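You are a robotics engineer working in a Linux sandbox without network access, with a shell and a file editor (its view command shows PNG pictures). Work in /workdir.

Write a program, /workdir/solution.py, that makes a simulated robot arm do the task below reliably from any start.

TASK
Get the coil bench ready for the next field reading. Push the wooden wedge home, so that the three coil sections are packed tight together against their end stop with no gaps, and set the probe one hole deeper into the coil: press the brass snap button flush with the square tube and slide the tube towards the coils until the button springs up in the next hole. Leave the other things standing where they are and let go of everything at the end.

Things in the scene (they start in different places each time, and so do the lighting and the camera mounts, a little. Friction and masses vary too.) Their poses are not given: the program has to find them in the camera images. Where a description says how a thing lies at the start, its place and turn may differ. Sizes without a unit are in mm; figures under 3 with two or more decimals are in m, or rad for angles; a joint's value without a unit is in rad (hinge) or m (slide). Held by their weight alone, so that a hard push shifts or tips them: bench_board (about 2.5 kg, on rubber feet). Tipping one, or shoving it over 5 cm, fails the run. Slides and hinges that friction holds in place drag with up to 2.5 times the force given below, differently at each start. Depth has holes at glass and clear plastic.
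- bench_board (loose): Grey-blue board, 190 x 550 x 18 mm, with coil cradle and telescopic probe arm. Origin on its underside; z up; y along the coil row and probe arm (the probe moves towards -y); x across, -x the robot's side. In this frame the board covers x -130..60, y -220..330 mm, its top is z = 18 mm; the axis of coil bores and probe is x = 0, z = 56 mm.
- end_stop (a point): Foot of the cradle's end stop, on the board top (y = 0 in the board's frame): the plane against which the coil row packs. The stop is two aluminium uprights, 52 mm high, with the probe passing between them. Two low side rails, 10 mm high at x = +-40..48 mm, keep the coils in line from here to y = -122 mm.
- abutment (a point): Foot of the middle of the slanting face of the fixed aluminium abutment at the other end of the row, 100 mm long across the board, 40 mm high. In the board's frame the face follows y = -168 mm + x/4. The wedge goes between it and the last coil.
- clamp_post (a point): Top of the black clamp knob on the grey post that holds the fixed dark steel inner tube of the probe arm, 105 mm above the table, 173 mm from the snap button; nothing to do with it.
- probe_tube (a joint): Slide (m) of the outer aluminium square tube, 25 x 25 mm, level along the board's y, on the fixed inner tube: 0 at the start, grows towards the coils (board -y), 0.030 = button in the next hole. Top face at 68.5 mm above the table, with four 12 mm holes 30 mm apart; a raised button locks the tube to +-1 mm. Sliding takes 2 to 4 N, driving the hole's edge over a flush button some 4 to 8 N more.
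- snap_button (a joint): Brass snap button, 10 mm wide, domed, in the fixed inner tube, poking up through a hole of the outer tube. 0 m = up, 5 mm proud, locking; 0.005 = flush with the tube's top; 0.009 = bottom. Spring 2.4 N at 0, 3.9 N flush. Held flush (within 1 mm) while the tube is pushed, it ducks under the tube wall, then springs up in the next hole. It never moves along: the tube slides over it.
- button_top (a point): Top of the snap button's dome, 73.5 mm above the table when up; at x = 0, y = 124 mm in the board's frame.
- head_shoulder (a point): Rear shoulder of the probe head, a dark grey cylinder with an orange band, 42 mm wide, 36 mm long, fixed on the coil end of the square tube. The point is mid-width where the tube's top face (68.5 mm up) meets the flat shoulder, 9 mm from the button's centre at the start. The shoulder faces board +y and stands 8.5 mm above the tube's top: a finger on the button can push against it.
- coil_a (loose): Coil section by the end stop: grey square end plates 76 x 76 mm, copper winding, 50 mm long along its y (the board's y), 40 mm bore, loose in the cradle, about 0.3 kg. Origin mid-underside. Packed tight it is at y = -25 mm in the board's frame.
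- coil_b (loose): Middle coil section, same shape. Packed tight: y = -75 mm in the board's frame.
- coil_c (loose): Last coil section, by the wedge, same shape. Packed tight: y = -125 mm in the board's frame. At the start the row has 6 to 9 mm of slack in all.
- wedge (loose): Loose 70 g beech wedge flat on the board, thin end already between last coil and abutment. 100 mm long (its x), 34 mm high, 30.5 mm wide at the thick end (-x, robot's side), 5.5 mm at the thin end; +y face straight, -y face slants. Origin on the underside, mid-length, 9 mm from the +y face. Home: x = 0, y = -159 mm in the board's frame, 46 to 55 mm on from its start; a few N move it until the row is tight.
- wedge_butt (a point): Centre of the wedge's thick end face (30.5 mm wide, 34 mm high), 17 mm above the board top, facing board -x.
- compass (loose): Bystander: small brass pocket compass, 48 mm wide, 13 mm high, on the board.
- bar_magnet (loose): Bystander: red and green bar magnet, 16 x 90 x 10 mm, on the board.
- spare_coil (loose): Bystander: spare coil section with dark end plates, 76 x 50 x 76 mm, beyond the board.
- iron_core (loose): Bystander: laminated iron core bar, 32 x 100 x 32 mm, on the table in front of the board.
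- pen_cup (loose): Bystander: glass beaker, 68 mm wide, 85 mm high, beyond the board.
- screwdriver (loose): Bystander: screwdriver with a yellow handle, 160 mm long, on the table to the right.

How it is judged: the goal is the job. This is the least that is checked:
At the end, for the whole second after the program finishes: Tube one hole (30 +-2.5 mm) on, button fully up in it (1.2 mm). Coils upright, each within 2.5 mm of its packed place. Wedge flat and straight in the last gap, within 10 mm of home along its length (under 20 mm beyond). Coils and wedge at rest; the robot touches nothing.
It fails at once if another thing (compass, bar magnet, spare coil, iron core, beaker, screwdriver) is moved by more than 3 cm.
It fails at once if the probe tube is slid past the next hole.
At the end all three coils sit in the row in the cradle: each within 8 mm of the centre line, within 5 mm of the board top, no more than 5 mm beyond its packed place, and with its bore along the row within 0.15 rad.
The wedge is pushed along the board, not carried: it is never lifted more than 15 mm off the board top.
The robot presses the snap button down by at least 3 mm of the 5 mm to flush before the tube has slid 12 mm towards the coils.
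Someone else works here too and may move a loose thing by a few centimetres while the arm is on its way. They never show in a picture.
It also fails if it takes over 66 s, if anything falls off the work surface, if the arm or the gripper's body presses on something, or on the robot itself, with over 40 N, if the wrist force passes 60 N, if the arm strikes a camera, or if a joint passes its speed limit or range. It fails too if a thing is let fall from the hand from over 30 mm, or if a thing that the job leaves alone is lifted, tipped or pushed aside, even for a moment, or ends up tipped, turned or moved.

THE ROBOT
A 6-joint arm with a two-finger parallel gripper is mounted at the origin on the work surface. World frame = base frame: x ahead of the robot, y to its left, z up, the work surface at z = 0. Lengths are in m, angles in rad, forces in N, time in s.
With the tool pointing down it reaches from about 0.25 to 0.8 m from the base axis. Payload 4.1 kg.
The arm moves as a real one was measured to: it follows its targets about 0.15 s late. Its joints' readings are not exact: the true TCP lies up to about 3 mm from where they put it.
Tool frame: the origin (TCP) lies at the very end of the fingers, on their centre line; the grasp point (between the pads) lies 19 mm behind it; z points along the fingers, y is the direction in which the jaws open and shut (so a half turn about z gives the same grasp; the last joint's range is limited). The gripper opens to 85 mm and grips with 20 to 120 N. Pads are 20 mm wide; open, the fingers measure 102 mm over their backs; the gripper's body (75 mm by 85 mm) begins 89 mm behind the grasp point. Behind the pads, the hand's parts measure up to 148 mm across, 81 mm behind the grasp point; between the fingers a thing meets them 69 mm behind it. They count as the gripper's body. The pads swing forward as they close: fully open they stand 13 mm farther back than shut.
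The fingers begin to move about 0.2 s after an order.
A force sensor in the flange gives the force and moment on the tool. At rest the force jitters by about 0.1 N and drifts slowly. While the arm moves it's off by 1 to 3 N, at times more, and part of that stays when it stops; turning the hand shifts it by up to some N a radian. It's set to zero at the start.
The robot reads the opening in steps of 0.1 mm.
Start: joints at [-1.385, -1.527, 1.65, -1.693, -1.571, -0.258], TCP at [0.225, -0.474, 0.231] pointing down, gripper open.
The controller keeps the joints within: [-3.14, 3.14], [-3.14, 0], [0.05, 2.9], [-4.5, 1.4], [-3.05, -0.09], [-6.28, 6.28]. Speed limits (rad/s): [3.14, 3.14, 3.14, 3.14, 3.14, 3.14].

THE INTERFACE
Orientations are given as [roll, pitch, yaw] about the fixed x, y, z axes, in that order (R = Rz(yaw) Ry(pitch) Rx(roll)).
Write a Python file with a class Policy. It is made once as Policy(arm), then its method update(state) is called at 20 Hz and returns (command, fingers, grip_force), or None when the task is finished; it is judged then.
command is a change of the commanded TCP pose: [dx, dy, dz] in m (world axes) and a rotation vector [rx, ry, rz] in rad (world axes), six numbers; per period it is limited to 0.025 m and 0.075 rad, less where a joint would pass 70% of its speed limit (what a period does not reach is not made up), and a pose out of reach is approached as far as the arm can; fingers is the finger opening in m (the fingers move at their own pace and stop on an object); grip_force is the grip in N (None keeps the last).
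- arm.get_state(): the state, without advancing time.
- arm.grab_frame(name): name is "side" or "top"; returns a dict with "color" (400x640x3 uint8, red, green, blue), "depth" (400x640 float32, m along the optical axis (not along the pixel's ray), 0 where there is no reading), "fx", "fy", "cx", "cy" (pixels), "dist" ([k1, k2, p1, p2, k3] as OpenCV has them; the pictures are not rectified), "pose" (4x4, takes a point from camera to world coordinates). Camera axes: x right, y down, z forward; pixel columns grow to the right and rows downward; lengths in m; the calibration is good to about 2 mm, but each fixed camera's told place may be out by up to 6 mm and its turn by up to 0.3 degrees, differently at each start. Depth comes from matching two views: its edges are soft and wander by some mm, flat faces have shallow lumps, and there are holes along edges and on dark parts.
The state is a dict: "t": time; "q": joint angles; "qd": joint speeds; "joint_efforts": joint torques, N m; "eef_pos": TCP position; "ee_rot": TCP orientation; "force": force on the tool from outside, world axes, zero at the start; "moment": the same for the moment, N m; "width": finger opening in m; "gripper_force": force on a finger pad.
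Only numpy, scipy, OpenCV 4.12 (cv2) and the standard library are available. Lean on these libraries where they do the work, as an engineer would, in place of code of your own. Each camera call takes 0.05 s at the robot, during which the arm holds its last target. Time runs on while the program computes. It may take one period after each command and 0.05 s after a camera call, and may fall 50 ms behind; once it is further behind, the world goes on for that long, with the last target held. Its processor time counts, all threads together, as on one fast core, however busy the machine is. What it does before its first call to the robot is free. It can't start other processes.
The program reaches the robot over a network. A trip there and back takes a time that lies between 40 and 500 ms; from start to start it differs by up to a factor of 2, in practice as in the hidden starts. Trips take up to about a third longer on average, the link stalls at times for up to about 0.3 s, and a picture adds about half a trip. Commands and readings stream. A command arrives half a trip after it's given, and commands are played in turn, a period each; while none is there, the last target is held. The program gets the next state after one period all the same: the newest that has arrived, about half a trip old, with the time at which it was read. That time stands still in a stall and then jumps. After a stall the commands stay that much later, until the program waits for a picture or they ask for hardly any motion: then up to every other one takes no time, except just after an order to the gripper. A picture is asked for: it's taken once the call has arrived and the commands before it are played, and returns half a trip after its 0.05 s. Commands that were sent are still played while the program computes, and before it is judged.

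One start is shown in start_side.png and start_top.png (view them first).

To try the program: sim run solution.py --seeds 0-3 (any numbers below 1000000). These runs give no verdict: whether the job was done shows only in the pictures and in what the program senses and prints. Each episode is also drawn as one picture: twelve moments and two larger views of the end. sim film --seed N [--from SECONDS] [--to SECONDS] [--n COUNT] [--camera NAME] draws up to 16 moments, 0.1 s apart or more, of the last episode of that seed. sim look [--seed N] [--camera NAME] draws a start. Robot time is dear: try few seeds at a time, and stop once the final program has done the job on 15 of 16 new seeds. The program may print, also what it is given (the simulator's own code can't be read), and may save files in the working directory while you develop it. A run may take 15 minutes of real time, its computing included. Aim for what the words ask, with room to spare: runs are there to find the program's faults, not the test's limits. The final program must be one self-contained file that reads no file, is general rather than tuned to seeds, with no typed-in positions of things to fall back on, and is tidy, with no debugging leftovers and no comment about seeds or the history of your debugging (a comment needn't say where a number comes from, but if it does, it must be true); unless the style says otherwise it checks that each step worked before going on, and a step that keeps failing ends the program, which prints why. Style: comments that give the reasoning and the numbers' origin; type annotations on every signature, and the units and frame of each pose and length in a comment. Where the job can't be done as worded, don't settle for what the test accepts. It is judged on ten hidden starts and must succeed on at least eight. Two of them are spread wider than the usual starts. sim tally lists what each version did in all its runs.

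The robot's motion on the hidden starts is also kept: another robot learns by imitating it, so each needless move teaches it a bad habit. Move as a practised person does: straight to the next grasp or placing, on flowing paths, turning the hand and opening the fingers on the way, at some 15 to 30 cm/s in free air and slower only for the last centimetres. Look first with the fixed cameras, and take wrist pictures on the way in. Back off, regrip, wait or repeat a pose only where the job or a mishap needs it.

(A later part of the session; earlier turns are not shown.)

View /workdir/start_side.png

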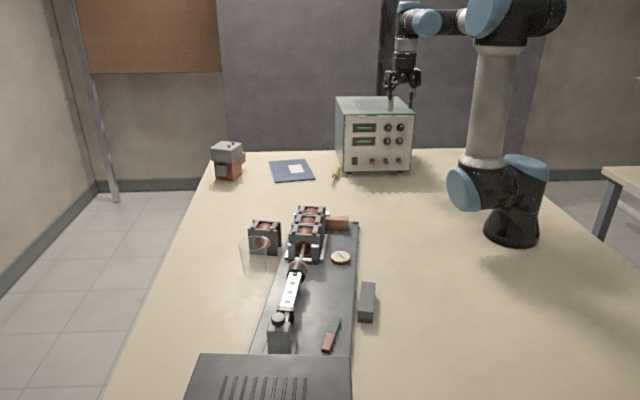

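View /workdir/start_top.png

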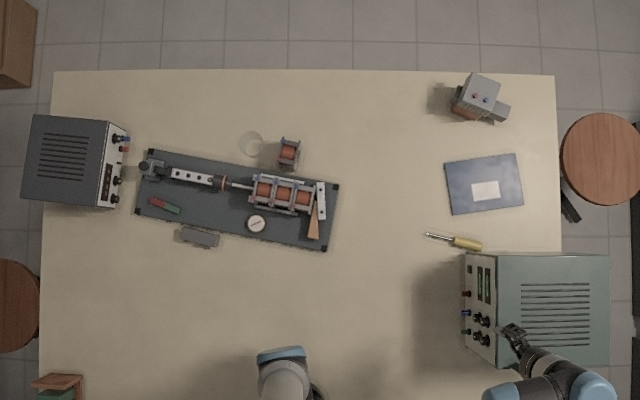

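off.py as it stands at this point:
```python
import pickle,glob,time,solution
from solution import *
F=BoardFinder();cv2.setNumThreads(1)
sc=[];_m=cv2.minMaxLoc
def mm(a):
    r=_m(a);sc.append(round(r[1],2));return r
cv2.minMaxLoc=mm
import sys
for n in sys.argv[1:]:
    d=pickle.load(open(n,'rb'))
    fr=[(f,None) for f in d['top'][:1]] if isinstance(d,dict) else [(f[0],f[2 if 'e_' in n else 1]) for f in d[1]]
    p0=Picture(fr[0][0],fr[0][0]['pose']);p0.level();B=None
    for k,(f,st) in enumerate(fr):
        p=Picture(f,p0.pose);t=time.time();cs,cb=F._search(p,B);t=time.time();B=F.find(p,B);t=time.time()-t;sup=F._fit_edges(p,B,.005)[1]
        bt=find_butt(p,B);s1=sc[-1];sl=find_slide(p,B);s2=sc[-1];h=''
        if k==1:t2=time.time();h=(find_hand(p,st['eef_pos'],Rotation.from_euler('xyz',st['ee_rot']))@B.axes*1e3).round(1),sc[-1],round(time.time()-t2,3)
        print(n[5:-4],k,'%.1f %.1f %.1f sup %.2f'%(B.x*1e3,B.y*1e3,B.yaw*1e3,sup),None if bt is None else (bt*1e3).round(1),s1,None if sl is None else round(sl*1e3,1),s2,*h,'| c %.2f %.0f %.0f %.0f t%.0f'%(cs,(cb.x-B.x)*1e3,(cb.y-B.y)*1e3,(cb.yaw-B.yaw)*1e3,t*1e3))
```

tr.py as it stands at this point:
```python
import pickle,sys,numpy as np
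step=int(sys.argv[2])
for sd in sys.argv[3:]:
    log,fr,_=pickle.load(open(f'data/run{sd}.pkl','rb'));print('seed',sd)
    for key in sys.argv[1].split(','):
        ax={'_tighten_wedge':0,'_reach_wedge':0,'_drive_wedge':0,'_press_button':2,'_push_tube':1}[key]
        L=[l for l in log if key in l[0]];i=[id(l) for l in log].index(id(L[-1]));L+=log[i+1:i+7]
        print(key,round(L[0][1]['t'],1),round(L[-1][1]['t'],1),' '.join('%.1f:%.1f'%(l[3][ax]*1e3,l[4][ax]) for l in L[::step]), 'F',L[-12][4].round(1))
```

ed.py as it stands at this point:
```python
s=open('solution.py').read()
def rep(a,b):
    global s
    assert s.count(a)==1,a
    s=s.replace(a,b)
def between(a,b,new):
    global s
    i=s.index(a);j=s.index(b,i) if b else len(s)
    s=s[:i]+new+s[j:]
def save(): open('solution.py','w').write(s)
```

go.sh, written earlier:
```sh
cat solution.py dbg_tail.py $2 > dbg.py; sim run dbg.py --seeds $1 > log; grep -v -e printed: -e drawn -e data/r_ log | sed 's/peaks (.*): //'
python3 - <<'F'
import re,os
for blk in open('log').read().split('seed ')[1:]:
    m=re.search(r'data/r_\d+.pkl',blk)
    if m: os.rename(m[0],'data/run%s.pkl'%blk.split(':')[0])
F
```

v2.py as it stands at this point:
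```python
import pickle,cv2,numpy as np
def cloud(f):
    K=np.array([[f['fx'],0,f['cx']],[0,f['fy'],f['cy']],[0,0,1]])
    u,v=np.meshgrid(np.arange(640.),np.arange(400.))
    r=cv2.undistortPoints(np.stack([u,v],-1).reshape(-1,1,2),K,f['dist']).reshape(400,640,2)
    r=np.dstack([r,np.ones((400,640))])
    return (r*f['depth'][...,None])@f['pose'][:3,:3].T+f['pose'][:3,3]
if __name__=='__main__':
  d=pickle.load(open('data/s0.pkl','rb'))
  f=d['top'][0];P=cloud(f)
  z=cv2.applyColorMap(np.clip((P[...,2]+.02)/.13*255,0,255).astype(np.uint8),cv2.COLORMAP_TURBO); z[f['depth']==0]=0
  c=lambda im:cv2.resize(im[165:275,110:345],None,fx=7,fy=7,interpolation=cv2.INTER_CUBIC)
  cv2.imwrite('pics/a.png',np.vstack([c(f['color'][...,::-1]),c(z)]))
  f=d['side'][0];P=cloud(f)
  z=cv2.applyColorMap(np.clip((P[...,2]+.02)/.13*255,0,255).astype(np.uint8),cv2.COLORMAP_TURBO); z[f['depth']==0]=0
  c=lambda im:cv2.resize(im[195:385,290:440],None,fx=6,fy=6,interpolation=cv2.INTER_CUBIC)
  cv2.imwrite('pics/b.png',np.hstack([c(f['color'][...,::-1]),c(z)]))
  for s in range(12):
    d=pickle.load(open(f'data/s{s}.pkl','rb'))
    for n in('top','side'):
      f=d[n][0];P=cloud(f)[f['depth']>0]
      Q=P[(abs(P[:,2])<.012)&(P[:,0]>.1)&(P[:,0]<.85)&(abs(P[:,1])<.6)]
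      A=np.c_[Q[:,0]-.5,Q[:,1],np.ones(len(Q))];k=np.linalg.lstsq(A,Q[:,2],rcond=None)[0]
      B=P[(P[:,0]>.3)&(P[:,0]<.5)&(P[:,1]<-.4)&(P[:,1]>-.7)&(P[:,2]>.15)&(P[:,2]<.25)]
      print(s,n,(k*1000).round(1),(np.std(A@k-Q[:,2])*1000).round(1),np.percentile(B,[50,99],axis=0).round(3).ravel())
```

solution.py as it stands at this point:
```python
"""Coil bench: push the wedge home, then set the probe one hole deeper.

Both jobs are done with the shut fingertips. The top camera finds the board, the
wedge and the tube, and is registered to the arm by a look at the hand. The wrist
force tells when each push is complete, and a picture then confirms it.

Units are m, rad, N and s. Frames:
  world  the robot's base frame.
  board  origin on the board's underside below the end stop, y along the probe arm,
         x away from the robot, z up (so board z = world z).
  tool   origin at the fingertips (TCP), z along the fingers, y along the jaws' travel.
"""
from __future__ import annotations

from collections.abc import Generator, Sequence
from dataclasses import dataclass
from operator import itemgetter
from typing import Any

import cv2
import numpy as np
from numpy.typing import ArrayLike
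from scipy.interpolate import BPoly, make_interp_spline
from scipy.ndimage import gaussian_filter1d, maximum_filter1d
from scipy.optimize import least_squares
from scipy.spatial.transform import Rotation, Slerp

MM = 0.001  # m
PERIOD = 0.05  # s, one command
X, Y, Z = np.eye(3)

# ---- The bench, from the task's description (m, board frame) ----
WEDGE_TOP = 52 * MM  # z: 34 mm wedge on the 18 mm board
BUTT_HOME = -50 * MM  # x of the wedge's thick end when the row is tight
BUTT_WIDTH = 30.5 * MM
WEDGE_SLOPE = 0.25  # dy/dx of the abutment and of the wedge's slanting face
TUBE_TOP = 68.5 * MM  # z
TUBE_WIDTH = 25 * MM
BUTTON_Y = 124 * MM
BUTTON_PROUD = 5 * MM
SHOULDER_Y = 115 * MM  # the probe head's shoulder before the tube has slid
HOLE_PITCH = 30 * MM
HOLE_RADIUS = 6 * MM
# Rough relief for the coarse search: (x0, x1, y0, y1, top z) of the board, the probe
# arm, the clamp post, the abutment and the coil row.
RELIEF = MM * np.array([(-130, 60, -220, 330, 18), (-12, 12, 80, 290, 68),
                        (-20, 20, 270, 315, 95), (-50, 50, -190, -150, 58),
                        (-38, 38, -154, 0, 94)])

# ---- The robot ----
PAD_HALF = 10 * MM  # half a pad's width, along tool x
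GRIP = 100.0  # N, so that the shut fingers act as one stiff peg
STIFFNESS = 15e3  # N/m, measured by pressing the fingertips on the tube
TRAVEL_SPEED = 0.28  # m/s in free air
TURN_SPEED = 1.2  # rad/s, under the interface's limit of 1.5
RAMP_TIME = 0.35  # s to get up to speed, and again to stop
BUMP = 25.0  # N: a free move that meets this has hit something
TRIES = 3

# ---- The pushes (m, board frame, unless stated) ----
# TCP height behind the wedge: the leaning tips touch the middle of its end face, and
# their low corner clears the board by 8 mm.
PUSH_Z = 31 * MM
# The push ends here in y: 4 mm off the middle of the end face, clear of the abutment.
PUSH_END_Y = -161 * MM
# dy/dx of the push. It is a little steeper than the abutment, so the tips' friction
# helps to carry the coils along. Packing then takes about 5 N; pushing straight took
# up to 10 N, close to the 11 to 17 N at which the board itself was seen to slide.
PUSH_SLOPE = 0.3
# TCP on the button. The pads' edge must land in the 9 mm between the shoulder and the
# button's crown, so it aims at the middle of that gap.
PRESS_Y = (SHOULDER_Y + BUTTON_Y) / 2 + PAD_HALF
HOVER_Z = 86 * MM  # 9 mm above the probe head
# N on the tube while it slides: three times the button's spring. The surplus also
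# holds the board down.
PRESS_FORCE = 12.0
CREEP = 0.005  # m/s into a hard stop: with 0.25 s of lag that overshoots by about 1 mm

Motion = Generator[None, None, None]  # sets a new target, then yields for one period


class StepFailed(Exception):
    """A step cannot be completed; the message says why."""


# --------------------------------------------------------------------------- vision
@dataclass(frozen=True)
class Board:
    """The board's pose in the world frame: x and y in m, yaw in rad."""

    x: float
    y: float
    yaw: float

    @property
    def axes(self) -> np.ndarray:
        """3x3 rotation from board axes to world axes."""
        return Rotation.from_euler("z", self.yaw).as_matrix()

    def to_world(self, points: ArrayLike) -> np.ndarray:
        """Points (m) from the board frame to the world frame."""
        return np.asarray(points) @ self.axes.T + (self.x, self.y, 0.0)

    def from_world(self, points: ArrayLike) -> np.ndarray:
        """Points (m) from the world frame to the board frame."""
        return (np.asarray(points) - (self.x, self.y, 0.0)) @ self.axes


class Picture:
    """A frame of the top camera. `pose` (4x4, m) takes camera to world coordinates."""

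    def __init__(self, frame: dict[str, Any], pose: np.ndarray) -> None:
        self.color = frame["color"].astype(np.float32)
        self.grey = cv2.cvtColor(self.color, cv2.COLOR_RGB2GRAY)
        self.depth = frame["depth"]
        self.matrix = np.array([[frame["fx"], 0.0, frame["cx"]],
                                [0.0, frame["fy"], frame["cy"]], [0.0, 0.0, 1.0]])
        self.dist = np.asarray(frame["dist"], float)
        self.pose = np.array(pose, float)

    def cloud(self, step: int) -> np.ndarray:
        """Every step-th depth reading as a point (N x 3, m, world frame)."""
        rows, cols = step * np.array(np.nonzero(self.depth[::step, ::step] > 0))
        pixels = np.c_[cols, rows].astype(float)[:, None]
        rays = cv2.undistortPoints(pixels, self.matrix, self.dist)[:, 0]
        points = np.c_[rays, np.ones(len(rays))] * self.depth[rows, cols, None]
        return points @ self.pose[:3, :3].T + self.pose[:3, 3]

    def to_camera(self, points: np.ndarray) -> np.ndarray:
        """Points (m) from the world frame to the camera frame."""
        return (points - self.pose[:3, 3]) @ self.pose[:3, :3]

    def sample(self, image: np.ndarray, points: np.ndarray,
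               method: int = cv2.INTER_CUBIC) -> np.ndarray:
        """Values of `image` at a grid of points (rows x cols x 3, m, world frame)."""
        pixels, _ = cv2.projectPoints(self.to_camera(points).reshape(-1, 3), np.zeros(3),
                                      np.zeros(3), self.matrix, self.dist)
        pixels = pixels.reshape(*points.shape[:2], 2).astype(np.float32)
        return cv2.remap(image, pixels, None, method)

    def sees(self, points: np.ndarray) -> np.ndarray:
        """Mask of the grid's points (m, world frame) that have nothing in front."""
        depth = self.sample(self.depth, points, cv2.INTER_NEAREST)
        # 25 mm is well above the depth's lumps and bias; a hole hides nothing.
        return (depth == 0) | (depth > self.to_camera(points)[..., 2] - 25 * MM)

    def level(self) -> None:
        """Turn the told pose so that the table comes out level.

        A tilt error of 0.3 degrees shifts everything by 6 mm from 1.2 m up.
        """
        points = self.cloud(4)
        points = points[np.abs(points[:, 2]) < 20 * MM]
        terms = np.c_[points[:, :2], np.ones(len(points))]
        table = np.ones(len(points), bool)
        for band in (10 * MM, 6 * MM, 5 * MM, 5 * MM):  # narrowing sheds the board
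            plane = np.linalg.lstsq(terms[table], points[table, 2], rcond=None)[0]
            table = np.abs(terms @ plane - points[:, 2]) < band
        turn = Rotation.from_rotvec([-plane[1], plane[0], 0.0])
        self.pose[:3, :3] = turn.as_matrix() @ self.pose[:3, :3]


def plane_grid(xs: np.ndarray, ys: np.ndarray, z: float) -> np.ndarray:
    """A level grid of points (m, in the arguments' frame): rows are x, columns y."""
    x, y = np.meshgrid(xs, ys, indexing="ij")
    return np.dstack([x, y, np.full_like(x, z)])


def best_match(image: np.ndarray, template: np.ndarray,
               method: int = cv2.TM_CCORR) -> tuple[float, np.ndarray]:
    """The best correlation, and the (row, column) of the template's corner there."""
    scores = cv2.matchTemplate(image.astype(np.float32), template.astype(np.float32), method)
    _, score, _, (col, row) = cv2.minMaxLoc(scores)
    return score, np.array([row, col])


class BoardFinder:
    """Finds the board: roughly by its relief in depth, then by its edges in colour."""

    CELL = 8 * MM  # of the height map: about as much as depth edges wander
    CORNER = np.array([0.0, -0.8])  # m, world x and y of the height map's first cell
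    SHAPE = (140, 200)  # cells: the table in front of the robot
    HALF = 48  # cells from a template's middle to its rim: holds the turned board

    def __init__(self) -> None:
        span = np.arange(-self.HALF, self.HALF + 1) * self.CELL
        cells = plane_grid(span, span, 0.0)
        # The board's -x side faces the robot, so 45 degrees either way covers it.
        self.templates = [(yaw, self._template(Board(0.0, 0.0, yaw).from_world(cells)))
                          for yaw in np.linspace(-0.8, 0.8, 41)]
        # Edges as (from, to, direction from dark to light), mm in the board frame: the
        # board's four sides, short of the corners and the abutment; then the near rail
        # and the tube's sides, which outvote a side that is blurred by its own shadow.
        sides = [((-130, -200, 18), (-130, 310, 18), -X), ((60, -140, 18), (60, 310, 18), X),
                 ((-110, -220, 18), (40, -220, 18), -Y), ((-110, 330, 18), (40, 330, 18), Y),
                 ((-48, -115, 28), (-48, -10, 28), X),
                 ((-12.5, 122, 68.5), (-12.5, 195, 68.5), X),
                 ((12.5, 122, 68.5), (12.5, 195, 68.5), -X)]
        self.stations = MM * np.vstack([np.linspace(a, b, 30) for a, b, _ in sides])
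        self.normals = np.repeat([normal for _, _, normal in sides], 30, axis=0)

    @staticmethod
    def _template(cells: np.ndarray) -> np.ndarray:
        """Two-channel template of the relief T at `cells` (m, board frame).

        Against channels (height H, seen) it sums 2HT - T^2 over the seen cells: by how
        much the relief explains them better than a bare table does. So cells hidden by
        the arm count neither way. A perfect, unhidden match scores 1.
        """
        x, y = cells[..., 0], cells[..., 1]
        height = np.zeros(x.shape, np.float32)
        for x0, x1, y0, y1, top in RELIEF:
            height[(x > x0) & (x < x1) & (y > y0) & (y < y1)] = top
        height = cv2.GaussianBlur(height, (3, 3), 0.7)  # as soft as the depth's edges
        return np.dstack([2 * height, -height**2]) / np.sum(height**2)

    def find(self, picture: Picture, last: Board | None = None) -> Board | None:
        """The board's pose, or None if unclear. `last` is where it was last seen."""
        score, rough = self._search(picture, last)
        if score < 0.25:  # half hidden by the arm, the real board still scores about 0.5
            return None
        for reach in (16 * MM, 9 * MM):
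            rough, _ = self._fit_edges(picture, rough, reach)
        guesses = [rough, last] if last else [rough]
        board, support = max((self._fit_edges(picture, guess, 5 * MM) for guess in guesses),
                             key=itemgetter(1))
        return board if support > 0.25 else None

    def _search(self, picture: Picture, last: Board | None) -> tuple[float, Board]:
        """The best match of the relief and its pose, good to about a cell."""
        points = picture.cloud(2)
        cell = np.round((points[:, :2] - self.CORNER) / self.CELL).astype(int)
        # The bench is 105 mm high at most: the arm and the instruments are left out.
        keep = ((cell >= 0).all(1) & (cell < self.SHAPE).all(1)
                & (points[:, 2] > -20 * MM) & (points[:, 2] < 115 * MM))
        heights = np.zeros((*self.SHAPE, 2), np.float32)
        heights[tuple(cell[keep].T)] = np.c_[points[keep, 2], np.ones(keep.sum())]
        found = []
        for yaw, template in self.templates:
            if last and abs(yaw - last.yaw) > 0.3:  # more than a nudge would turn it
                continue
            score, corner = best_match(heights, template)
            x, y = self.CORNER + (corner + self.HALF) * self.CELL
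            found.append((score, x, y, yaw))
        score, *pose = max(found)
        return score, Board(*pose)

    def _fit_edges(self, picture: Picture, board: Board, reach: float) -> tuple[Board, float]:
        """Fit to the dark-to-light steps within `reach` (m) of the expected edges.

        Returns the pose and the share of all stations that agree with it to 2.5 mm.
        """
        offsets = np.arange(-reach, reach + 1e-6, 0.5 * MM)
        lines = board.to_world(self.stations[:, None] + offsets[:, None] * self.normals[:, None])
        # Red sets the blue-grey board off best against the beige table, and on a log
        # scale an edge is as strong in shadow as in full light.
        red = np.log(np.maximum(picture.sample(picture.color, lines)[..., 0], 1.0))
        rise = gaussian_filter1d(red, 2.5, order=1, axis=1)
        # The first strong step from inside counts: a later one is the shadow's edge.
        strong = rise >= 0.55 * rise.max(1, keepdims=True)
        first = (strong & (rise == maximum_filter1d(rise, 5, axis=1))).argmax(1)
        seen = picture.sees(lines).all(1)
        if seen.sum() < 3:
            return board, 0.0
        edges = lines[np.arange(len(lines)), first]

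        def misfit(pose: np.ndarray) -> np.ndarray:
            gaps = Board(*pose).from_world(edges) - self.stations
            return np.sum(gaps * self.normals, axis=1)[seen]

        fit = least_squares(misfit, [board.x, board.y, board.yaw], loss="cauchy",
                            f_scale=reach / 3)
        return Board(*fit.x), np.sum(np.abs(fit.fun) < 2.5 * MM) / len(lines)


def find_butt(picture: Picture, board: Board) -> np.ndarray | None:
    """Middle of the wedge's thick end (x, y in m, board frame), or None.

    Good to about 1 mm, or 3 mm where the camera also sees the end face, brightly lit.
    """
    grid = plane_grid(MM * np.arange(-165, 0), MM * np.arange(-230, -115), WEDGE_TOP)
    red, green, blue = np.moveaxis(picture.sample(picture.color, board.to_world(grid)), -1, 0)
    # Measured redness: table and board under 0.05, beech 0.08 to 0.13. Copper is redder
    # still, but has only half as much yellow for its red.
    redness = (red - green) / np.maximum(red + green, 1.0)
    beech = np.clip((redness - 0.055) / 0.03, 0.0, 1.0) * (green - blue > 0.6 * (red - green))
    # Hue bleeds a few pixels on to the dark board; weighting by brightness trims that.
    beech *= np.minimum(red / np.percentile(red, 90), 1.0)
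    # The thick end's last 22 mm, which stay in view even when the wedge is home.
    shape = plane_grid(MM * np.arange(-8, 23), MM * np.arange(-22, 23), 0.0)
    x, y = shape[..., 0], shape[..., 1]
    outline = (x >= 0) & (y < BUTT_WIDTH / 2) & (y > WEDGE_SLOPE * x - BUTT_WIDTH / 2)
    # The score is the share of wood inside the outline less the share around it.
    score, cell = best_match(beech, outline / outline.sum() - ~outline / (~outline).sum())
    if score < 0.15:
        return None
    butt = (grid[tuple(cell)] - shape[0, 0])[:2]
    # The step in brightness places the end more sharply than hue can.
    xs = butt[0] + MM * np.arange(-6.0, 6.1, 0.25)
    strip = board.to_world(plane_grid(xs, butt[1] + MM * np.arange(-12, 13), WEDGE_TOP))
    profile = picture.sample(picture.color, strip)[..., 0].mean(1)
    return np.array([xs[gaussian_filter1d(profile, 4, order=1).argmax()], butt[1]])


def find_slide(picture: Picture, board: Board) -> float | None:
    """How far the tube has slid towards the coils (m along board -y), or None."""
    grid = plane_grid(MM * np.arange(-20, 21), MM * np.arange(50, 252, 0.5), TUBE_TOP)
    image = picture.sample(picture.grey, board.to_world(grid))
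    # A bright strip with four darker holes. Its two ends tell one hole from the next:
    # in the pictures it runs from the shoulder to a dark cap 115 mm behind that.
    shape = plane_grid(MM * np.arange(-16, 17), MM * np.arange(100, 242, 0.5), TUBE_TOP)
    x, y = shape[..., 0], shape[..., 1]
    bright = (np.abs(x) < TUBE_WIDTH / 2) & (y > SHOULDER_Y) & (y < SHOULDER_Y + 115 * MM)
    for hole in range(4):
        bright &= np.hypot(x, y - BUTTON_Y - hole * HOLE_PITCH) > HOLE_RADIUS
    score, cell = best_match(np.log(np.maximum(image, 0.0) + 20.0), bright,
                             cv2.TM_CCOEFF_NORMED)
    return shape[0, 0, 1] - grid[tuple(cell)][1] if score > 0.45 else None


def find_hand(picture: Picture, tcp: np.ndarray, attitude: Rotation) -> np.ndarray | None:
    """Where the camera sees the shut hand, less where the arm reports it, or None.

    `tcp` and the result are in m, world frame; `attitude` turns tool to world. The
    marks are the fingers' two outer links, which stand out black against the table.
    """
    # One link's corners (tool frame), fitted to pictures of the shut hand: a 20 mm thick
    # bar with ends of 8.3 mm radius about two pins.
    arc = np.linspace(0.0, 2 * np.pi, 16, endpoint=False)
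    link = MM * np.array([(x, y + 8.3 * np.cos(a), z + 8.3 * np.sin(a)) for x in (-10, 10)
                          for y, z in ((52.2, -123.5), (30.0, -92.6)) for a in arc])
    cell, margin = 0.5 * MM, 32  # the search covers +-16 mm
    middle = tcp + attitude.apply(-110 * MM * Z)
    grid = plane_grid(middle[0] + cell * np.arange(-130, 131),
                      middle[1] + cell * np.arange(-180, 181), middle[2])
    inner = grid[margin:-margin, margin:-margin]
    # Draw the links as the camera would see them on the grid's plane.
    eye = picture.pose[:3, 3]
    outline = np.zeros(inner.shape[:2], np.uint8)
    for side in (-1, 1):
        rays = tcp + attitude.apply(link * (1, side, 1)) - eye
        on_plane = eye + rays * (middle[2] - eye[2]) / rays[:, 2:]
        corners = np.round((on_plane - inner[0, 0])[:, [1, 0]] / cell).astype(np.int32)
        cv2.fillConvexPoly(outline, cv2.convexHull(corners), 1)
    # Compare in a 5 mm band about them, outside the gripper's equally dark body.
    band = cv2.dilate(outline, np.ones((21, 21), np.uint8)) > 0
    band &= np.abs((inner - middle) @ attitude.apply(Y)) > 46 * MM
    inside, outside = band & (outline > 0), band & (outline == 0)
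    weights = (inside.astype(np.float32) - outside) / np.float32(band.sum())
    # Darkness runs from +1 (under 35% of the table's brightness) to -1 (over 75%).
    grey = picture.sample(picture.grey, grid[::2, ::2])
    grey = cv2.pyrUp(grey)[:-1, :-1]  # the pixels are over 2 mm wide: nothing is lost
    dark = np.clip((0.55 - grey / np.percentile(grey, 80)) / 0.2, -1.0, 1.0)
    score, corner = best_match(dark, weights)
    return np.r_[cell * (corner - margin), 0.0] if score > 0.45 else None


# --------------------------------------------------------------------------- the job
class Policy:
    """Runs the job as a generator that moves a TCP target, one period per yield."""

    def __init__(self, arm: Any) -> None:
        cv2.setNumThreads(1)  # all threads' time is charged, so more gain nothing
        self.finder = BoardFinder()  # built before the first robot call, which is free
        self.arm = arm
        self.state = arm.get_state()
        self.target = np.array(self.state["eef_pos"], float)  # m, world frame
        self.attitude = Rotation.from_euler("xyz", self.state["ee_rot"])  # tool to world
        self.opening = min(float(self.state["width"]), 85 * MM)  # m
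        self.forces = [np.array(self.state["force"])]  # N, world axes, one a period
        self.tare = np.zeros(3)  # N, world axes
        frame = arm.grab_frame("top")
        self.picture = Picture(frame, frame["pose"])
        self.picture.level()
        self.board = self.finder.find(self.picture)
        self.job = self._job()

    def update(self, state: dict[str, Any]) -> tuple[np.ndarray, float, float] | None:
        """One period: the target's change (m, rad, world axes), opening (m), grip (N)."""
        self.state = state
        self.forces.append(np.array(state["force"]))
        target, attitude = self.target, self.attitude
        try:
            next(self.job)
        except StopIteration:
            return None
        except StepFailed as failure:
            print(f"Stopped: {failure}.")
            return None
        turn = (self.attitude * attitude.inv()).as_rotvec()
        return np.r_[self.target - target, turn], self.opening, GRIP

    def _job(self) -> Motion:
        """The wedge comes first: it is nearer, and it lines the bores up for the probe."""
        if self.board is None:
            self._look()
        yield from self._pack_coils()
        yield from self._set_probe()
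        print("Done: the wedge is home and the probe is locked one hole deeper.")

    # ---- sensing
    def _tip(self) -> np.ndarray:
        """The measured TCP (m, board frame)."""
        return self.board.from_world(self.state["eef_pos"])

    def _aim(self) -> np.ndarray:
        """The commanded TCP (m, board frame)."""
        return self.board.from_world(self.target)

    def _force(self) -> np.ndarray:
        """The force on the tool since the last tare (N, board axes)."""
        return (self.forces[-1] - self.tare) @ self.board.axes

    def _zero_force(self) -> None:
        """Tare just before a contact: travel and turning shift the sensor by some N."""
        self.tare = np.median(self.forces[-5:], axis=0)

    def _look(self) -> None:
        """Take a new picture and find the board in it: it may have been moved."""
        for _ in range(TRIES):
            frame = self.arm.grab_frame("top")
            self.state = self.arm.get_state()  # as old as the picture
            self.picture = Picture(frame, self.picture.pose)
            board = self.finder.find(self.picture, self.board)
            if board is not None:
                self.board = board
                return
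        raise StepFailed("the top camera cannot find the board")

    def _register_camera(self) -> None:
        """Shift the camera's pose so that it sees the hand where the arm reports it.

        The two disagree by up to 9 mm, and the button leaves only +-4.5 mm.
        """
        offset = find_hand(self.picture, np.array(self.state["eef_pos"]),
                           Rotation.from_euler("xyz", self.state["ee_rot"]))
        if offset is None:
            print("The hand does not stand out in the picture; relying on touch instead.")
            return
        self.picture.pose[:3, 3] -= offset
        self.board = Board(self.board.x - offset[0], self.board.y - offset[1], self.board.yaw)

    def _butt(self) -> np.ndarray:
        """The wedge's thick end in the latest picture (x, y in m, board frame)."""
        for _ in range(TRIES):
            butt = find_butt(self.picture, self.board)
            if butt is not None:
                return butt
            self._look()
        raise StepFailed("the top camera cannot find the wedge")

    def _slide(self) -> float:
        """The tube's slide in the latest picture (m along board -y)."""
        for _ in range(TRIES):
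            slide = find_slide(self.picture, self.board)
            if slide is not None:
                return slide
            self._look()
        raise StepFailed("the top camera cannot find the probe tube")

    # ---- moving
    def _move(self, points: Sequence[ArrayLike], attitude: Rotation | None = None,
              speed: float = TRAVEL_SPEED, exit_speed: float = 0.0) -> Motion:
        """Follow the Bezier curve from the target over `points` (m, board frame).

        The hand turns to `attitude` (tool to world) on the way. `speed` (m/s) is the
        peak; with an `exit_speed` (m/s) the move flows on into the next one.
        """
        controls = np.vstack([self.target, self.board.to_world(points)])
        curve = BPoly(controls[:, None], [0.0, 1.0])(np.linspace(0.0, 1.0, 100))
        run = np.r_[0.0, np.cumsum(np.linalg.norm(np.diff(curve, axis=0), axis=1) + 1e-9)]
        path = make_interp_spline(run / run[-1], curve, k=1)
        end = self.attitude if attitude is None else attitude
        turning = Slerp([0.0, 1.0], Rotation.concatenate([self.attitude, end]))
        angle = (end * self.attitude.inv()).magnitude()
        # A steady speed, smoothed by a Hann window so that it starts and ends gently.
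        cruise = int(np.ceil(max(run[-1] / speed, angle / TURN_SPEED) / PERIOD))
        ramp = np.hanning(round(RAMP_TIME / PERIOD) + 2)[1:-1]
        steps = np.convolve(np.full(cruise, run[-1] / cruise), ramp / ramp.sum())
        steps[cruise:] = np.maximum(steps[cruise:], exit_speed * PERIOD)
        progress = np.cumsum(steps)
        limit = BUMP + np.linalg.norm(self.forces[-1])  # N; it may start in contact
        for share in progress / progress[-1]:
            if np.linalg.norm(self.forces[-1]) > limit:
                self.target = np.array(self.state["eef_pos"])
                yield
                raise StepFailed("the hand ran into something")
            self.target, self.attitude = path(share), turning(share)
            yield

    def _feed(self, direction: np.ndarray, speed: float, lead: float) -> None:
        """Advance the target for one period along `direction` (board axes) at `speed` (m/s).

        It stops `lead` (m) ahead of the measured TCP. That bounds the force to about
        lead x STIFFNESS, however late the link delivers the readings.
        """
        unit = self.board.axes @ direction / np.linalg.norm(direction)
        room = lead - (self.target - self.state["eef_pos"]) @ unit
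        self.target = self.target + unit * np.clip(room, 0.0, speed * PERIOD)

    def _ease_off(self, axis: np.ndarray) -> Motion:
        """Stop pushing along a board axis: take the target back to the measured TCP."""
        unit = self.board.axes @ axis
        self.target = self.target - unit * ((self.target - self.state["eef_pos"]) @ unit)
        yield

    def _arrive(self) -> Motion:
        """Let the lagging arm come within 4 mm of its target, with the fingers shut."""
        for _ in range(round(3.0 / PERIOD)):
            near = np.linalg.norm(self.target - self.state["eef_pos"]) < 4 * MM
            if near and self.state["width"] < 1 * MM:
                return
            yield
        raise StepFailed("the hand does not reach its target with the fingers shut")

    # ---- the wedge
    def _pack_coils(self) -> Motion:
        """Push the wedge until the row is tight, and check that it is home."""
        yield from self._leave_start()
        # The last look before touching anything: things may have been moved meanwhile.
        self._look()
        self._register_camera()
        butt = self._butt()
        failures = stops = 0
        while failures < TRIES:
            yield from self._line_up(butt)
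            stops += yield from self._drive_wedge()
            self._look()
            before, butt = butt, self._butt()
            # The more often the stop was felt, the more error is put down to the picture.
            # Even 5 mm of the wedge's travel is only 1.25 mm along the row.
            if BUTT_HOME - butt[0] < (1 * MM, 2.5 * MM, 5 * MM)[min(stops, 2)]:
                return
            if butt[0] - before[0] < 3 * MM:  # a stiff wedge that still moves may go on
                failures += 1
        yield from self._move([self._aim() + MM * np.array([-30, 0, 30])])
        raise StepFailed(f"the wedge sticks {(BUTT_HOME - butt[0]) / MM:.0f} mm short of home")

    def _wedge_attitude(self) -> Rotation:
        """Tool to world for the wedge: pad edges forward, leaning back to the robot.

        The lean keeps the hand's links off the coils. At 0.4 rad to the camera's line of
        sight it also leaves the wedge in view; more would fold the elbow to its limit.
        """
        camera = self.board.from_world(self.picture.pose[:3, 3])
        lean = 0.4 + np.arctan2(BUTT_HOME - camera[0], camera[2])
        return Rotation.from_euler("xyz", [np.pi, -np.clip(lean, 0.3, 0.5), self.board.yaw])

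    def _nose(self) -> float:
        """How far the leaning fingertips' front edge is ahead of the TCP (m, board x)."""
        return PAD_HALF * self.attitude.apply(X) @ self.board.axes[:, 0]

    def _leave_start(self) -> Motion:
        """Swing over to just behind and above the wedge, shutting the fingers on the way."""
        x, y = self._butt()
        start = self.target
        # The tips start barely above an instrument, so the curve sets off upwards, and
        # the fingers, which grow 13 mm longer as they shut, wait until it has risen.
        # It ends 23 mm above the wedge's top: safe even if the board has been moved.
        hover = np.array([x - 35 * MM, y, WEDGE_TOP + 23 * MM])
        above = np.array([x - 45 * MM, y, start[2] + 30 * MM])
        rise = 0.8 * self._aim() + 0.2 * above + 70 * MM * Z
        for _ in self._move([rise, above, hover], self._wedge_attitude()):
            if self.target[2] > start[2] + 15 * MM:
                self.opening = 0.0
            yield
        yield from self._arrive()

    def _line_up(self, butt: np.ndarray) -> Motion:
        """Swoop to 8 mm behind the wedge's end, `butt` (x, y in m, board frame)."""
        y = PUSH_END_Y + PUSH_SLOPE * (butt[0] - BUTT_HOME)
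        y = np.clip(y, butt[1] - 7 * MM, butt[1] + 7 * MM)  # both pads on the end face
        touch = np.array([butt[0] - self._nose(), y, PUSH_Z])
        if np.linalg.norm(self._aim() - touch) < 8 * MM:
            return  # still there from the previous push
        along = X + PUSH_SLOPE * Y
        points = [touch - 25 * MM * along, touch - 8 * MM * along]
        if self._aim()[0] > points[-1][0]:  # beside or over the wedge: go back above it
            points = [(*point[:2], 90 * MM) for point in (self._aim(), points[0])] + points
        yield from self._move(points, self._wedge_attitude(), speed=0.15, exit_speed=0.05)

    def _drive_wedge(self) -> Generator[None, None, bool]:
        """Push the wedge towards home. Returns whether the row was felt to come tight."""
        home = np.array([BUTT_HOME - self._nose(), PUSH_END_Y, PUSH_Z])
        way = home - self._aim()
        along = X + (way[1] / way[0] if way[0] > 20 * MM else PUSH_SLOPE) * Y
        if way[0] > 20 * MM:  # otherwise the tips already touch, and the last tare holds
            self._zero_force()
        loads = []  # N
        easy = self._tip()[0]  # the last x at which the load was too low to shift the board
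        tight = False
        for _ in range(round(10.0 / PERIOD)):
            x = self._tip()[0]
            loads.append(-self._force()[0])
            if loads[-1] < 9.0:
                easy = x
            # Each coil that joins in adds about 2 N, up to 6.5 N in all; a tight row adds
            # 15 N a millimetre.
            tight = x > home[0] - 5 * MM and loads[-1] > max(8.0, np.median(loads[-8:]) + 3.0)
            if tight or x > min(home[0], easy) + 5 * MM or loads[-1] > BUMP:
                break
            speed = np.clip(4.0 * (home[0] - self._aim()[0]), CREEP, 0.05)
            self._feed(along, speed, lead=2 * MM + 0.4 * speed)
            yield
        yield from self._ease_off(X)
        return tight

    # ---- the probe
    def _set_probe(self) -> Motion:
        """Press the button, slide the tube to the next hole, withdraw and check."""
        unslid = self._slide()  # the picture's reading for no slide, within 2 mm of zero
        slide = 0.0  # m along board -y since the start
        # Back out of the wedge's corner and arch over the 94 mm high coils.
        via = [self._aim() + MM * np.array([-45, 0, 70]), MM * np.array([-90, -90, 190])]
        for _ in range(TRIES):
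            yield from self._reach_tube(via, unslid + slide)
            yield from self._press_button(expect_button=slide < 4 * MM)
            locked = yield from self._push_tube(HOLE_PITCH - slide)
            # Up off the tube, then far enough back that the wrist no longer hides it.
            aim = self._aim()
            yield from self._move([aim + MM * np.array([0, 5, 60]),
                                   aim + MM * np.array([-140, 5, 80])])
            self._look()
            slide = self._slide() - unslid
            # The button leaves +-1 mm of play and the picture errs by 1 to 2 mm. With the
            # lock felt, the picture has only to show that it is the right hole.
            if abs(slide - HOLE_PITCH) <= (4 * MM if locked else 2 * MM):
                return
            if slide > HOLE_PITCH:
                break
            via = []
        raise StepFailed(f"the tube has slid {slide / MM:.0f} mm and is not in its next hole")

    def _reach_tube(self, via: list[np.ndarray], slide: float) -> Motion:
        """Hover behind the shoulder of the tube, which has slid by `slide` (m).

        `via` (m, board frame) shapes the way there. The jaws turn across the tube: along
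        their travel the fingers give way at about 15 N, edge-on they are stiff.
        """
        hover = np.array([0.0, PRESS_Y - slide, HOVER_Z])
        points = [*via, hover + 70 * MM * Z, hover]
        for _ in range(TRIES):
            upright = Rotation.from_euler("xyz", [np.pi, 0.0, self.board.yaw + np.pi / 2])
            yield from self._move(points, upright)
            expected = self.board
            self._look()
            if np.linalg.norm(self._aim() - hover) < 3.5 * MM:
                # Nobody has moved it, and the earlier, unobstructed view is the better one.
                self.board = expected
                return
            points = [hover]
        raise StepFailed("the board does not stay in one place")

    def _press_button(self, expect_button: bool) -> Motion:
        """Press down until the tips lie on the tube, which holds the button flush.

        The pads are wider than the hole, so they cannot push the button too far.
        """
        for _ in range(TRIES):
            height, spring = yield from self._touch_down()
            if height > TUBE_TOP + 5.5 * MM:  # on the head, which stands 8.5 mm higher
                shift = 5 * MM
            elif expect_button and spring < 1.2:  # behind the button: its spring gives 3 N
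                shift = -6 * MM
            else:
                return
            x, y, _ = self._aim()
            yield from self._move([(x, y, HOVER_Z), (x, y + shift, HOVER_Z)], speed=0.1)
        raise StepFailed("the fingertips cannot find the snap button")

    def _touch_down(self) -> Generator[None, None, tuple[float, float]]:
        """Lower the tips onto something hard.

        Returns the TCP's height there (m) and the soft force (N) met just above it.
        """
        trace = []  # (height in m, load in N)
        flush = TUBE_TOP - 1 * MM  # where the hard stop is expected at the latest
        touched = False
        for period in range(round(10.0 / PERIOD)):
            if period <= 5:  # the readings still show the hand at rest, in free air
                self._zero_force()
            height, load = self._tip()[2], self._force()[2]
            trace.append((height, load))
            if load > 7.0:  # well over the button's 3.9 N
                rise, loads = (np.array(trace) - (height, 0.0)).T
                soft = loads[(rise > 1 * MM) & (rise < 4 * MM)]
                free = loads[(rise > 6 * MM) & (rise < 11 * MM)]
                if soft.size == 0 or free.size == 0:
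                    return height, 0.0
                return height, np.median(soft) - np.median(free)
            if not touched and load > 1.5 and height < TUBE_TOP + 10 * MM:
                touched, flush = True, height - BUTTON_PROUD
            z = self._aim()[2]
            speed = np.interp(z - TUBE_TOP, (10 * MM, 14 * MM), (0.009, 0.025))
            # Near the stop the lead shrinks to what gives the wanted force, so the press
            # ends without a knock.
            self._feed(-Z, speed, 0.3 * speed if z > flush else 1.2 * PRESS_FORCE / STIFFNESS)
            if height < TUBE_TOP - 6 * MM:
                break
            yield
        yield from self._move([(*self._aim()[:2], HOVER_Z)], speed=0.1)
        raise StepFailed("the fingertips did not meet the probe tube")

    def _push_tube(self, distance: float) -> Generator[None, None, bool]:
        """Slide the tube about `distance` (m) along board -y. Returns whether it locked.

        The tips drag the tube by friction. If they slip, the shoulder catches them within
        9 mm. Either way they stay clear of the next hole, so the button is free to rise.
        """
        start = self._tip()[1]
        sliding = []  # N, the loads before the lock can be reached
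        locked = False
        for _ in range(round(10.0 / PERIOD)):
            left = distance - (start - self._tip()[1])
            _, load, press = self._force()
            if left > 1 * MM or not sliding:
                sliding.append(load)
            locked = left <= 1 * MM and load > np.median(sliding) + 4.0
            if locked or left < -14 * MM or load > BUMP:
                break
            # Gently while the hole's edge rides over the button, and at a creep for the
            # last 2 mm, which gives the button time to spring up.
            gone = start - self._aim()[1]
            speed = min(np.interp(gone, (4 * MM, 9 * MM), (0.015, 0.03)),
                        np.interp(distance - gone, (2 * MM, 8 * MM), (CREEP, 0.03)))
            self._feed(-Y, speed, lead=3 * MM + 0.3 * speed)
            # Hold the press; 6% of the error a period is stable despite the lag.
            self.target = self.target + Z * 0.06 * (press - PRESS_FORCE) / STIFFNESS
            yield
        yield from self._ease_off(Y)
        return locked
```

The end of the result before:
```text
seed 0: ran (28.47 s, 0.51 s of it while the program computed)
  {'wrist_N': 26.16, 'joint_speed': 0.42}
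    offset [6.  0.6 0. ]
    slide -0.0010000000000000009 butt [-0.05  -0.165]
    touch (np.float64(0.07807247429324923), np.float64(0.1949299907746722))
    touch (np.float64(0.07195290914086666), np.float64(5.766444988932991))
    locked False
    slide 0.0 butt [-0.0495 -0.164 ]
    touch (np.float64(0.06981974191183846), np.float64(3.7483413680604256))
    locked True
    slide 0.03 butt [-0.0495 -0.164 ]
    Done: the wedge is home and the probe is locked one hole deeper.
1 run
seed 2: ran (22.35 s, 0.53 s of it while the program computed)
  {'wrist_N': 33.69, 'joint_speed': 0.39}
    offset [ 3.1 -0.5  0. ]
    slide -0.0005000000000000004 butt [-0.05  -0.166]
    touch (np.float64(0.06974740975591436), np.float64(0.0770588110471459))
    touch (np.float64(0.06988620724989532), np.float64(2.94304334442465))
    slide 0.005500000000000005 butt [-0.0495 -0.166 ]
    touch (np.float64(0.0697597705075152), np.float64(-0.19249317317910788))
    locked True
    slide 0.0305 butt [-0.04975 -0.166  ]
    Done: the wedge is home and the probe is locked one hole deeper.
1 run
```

```bash
cd /workdir; python3 off.py data/run[02].pkl | cut -d'|' -f1; python3 tr.py _drive_wedge,_press_button,_push_tube 2 0; python3 tr.py _push_tube 2 2
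```

```text
run0 0 539.6 142.3 -13.4 sup 0.91 [-104.8 -176. ] 0.72 -1.0 0.86 
run0 1 539.5 142.3 -13.9 sup 0.91 [-102. -172.] 0.6 -1.0 0.86 [6.  0.6 0. ] 0.81 0.01 
run0 2 539.5 142.5 -14.4 sup 0.88 [ -50. -165.] 0.7 -1.0 0.86 
run0 3 539.2 142.2 -8.6 sup 0.47 [ -50.5 -164. ] 0.66 None 0.2 
run0 4 536.7 100.8 -34.9 sup 0.90 [ -49.5 -164. ] 0.55 0.0 0.87 
run0 5 536.5 100.8 -31.2 sup 0.53 [ -49.8 -164. ] 0.67 None 0.27 
run0 6 536.6 100.8 -35.8 sup 0.83 [ -49.5 -164. ] 0.57 30.0 0.87 
run2 0 574.2 -90.5 -163.6 sup 0.94 [ -96.2 -175. ] 0.66 -0.5 0.85 
run2 1 574.3 -90.6 -163.8 sup 0.95 [ -96.2 -174. ] 0.67 -0.5 0.85 [ 3.1 -0.5  0. ] 0.87 0.008 
run2 2 574.4 -90.5 -162.9 sup 0.93 [ -50. -166.] 0.63 -0.5 0.85 
run2 3 574.4 -90.6 -163.3 sup 0.44 [ -49.7 -166. ] 0.51 None 0.24 
run2 4 574.4 -90.6 -163.2 sup 0.92 [ -49.5 -166. ] 0.67 5.5 0.85 
run2 5 574.4 -90.6 -163.4 sup 0.40 [ -49.7 -166. ] 0.5 None 0.29 
run2 6 574.4 -90.8 -163.1 sup 0.90 [ -49.7 -166. ] 0.68 30.5 0.82 
seed 0
_drive_wedge 3.9 6.9 -125.1:0.4 -122.2:-0.1 -118.1:0.1 -113.5:0.2 -108.7:-0.7 -104.0:-1.2 -99.2:-0.8 -94.4:-1.5 -89.6:-1.1 -85.3:-2.5 -80.1:-2.0 -75.7:-2.9 -70.9:-4.0 -67.2:-3.9 -64.6:-3.4 -62.8:-3.8 -61.7:-6.7 -61.0:-6.6 -60.4:-7.7 -59.9:-7.4 -59.4:-7.3 -58.9:-7.3 -58.5:-7.2 -58.0:-7.0 -57.5:-7.0 -57.2:-13.1 -57.4:-4.9 -57.6:-2.7 -58.9:0.7 F [-7.  -2.4  2.4]
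_press_button 8.3 22.1 89.6:0.0 86.4:0.0 85.1:0.6 83.2:0.0 81.0:0.2 79.8:0.4 78.6:0.1 78.1:9.8 77.7:19.1 77.7:18.1 77.9:13.3 81.3:0.1 84.2:-0.6 85.5:-0.0 84.8:0.3 82.8:0.0 81.0:0.3 79.8:0.3 78.8:0.4 78.1:3.3 77.4:3.2 76.6:3.7 75.8:3.7 74.9:3.9 74.2:6.0 73.6:6.0 73.3:6.2 73.3:5.9 73.1:6.2 73.0:6.5 72.9:6.5 72.7:6.5 72.6:6.9 72.5:6.5 72.4:6.7 72.3:6.5 72.2:6.7 72.1:6.9 89.7:-1.2 86.4:0.2 85.3:0.7 83.0:0.2 81.0:0.1 79.6:-0.2 78.6:0.3 77.7:0.2 76.8:-0.0 75.8:0.1 75.0:0.5 74.2:4.2 73.4:4.7 72.5:4.1 71.6:3.2 70.7:3.1 69.9:4.1 69.8:8.0 69.7:10.8 69.7:10.1 F [-1.1  0.6  3.4]
_push_tube 12.3 25.8 126.0:3.3 126.0:3.4 125.8:4.9 125.2:7.9 124.0:10.6 123.3:17.7 122.1:20.7 119.7:20.7 116.9:21.4 114.0:21.2 111.0:21.1 108.1:21.9 105.7:22.1 104.1:22.0 102.8:21.9 102.1:22.2 101.4:22.4 100.9:22.8 100.4:22.6 100.0:22.8 99.5:22.9 99.0:22.9 98.5:23.0 98.0:22.8 97.5:22.8 97.0:23.1 96.6:23.1 96.0:23.1 95.5:23.2 95.0:23.2 94.6:23.0 94.0:23.1 93.6:23.0 93.1:23.1 92.6:23.6 92.1:23.5 91.6:23.7 91.1:23.9 90.6:23.8 90.1:23.7 89.6:23.8 89.2:23.5 88.6:24.0 88.1:23.7 87.6:24.3 87.2:23.9 86.6:23.7 86.2:23.7 85.7:23.8 85.2:23.8 84.7:23.7 84.2:23.5 83.7:23.5 83.2:23.6 82.7:24.2 82.2:23.8 129.5:0.0 129.5:-0.2 129.4:4.8 128.7:8.4 128.4:8.8 128.4:8.8 125.6:9.1 124.7:9.3 123.0:9.0 120.3:7.6 117.2:8.3 114.5:7.2 111.8:7.1 109.1:7.0 107.0:7.0 105.3:6.8 104.2:6.4 103.4:6.3 102.7:5.2 102.2:5.0 101.7:4.6 101.1:4.1 100.5:4.1 100.3:3.1 100.3:3.1 98.6:-1.7 98.4:-1.1 98.2:0.6 98.0:2.6 97.7:4.4 97.3:4.8 96.8:4.8 96.3:4.5 95.8:4.5 95.4:5.3 95.1:7.9 94.9:9.8 94.6:12.0 94.4:14.0 94.2:16.4 F [-0.5  5.3 11.2]
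seed 2
_push_tube 11.9 19.8 134.0:0.1 134.0:-0.2 134.0:1.2 133.7:6.0 133.0:9.3 131.5:9.3 129.8:8.1 127.8:7.5 124.0:-0.8 124.0:-0.8 124.0:-1.8 123.9:0.8 123.6:7.0 122.4:6.8 121.0:7.1 119.4:7.0 117.2:7.7 114.3:7.6 111.4:7.6 108.6:7.3 106.7:6.6 105.2:5.9 103.9:4.5 102.8:2.2 101.9:0.8 101.5:2.9 101.2:4.4 100.9:5.3 100.4:5.7 100.0:5.8 99.6:6.0 99.6:6.0 98.6:6.8 98.5:7.8 98.3:9.4 98.1:11.3 97.6:10.0 97.0:9.5 F [-5.   6.8 13. ]
```

```bash
cd /workdir; python3 - <<'E'
from ed import *
rep("up to 6.5 N in all","up to 7.5 N in all")
rep("Packing then takes about 5 N;","Packing then takes 3 to 7 N;")
rep("if load > 7.0:  # well over the button's 3.9 N","if load > 9.0:  # well over the button's 3.9 N plus any rubbing")
between("            # Near the stop the lead","            if height < TUBE_TOP - 6",'''            # Near the stop the lead shrinks to what adds 10 N, so there is no knock.
            self._feed(-Z, speed, 0.3 * speed if z > flush else (load + 10.0) / STIFFNESS)
            # If the pads rub on the shoulder, give way, or that would pass for the stop.
            if touched and rub > 1.5:
                self.target = self.target + self.board.axes @ Y * 0.3 * rub / STIFFNESS
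''')
rep("            height, load = self._tip()[2], self._force()[2]\n","            height = self._tip()[2]\n            _, rub, load = self._force()\n")
rep("        start = self._tip()[1]\n","        start = self._tip()[1]\n        easy = distance  # what was left when the load was last too low to shift the board\n")
rep('''            if locked or left < -14 * MM or load > BUMP:''','''            # The hole's edge may take up to 18 N, but only for a few mm. A load that stays
            # high means that the whole board is sliding (seen at 21 N).
            if load < 14.0:
                easy = left
            if locked or left < max(-14 * MM, easy - 5 * MM) or load > BUMP:''')
rep('''            return
        self.picture.pose[:3, 3] -= offset
''','''        else:
            self._shift_camera(-offset)

    def _shift_camera(self, shift: np.ndarray) -> None:
        """Correct the camera's place, and so the board's, by `shift` (m, world frame)."""
        self.picture.pose[:3, 3] += shift
''')
rep("self.board.x - offset[0], self.board.y - offset[1]","self.board.x + shift[0], self.board.y + shift[1]")
rep("                shift = 5 * MM","                shift = 6 * MM")
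rep('''(x, y + shift, HOVER_Z)], speed=0.1)
''','''(x, y + shift, HOVER_Z)], speed=0.1)
            self._shift_camera(shift * self.board.axes @ Y)  # keep what the touch has taught
            yield from self._arrive()
''')
save()
E
echo "DX,DY,ERR,CUT=.0,-.04,.0048,0" > p.py; sh go.sh 0 "f1.py p.py"; python3 tr.py _press_button,_push_tube 2 0;python3 off.py data/run0.pkl | cut -d'|' -f1
cat > clr.py <<'E'
from solution import *
import pickle
def boxd(P,lo,hi):return np.linalg.norm(np.maximum(0,np.maximum(np.array(lo)-P,P-np.array(hi))),axis=-1).min()
def hand(op):
    L=[(10,51 if op else 8,13 if op else 0),(14,55 if op else 16,45),(19,60 if op else 30,75),(14,74,100),(38,43,108),(42,45,200)]
    return MM*np.array([(sx*a,sy*b,-c) for a,b,c in L for sx in(-1,0,1) for sy in(-1,0,1)])
f=pickle.load(open('data/s0.pkl','rb'))
class A:
    get_state=lambda s:f['state']
    grab_frame=lambda s,n:f['top'][0]
for b in[(.55,-.13,-.2),(.55,-.13,.2),(.66,-.13,.2),(.52,-.18,.3),(.68,-.18,.3),(.5,.15,-.3),(.68,.15,0)]:
    p=Policy(A());p.board=Board(*b);p._butt=lambda:np.array([-.1,-.175]);p._arrive=lambda:iter(());d=[];k=0;zs=[];rs=[]
    for _ in p._leave_start():
        k+=p.opening==0;zs.append(p.target[2]);rs.append(np.hypot(*p.target[:2]))
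        H=np.vstack(([hand(1)] if k<20 else [])+([hand(0)] if k else []))
        d.append(boxd(p.target+p.attitude.apply(H),(.165,-.75,0),(.435,-.448,.235)))
    p.target=p.board.to_world([-.058,-.161,.031]);p._slide=lambda:0;e=[];T=[]
    def stop():raise StepFailed
    p._look=stop
    try:
        for _ in p._set_probe():e.append(boxd(p.board.from_world(p.target+p.attitude.apply(hand(0))),(-.04,-.15,0),(.04,0,.104)));T.append(p._aim())
    except StepFailed:pass
    print(b,len(d),k,'zmax %.3f rmin %.2f'%(max(zs),min(rs)),(np.array(d)[::4]*1e3).astype(int),'\n   coils',len(e),(np.array(e)[::3]*1e3).astype(int))
print((np.array(T)[::3]*1e3).astype(int).T)
E
python3 clr.py
```

```text
seed 0: ran (16.27 s, 0.38 s of it while the program computed)
  {'wrist_N': 17.76, 'joint_speed': 0.42}
    offset [5.5 0.6 0. ]
    slide -0.0010000000000000009 butt [-0.05  -0.165]
    touch (np.float64(0.06979731025206423), np.float64(2.8218322285209885))
    locked True
    slide 0.0305 butt [-0.05  -0.165]
    Done: the wedge is home and the probe is locked one hole deeper.
1 run
seed 0
_press_button 8.0 11.2 89.7:-0.7 86.4:0.2 85.1:0.3 83.0:-0.1 81.0:-0.4 79.6:-0.5 78.6:-0.1 77.8:1.4 77.0:2.3 76.2:2.3 75.3:1.9 74.4:3.7 73.5:3.9 72.7:3.9 72.4:3.7 72.3:3.9 72.1:3.8 71.9:3.9 71.7:4.3 71.5:3.9 71.3:4.3 71.1:4.7 70.9:4.9 70.7:4.8 70.4:4.7 70.3:5.0 70.0:4.9 69.9:6.9 69.8:9.0 69.8:12.1 69.7:14.1 69.7:13.4 F [-0.4  0.8  5.1]
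_push_tube 11.0 13.9 126.2:-0.1 126.2:-0.1 126.0:2.2 125.5:7.2 124.4:8.1 123.0:10.0 121.4:9.6 118.9:7.1 115.8:7.1 112.8:6.9 109.8:6.8 106.8:7.6 104.0:6.7 101.8:5.4 100.2:4.6 99.0:1.4 98.0:-0.6 97.6:1.0 97.3:3.2 97.0:4.4 96.6:4.6 96.1:4.7 95.6:4.6 95.1:4.6 94.7:6.0 94.4:8.0 94.1:10.1 93.9:12.6 93.9:12.5 94.2:5.2 F [-1.5  6.  11.2]
run0 0 539.6 142.3 -13.4 sup 0.91 [-104.8 -176. ] 0.72 -1.0 0.86 
run0 1 539.6 142.2 -13.2 sup 0.95 [-104.8 -176. ] 0.73 -1.0 0.86 [5.5 0.6 0. ] 0.86 0.009 
run0 2 539.5 142.4 -14.0 sup 0.89 [ -50. -165.] 0.7 -1.0 0.86 
run0 3 539.3 142.3 -9.8 sup 0.53 [ -50.2 -165. ] 0.66 None 0.23 
run0 4 539.6 142.2 -12.9 sup 0.88 [ -50. -165.] 0.57 30.5 0.87 
(0.55, -0.13, -0.2) 33 29 zmax 0.266 rmin 0.47 [  9  15  37  48  70  96 102 107 106] 
   coils 34 [  9  17  27  30  37  43  43  45  68  98 118 118]
(0.55, -0.13, 0.2) 34 30 zmax 0.266 rmin 0.52 [ 9 15 31 34 25 39 36 37 36] 
   coils 34 [  9  17  27  30  37  42  43  45  68  98 118 118]
(0.66, -0.13, 0.2) 40 36 zmax 0.266 rmin 0.52 [ 9 12 28 34 31 24 66 50 73 51] 
   coils 34 [  9  17  28  30  38  43  42  45  68  98 118 118]
(0.52, -0.18, 0.3) 32 28 zmax 0.266 rmin 0.52 [ 9 16 30 21  0  0  0  0] 
   coils 34 [  9  17  27  30  37  42  43  46  69  98 118 118]
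(0.68, -0.18, 0.3) 41 37 zmax 0.266 rmin 0.53 [ 9 12 27 29 24 14 55 52 75 50 47] 
   coils 34 [  9  17  28  30  38  43  42  45  68  98 118 118]
(0.5, 0.15, -0.3) 49 44 zmax 0.266 rmin 0.30 [  9  22  40  79 127 176 239 279 319 357 389 405 405] 
   coils 34 [  9  17  27  29  36  42  43  46  69  98 118 118]
(0.68, 0.15, 0) 52 47 zmax 0.266 rmin 0.46 [  9  21  34  60  96 135 194 223 254 285 316 344 352] 
   coils 34 [  9  17  28  30  38  43  42  45  68  98 118 118]
[[ -58  -66  -78  -80  -73  -63  -50  -36  -22   -8    0    0]
 [-160 -159 -147 -119  -83  -44   -4   34   73  108  128  129]
 [  31   45   80  110  131  142  146  144  136  119   93   86]]
```

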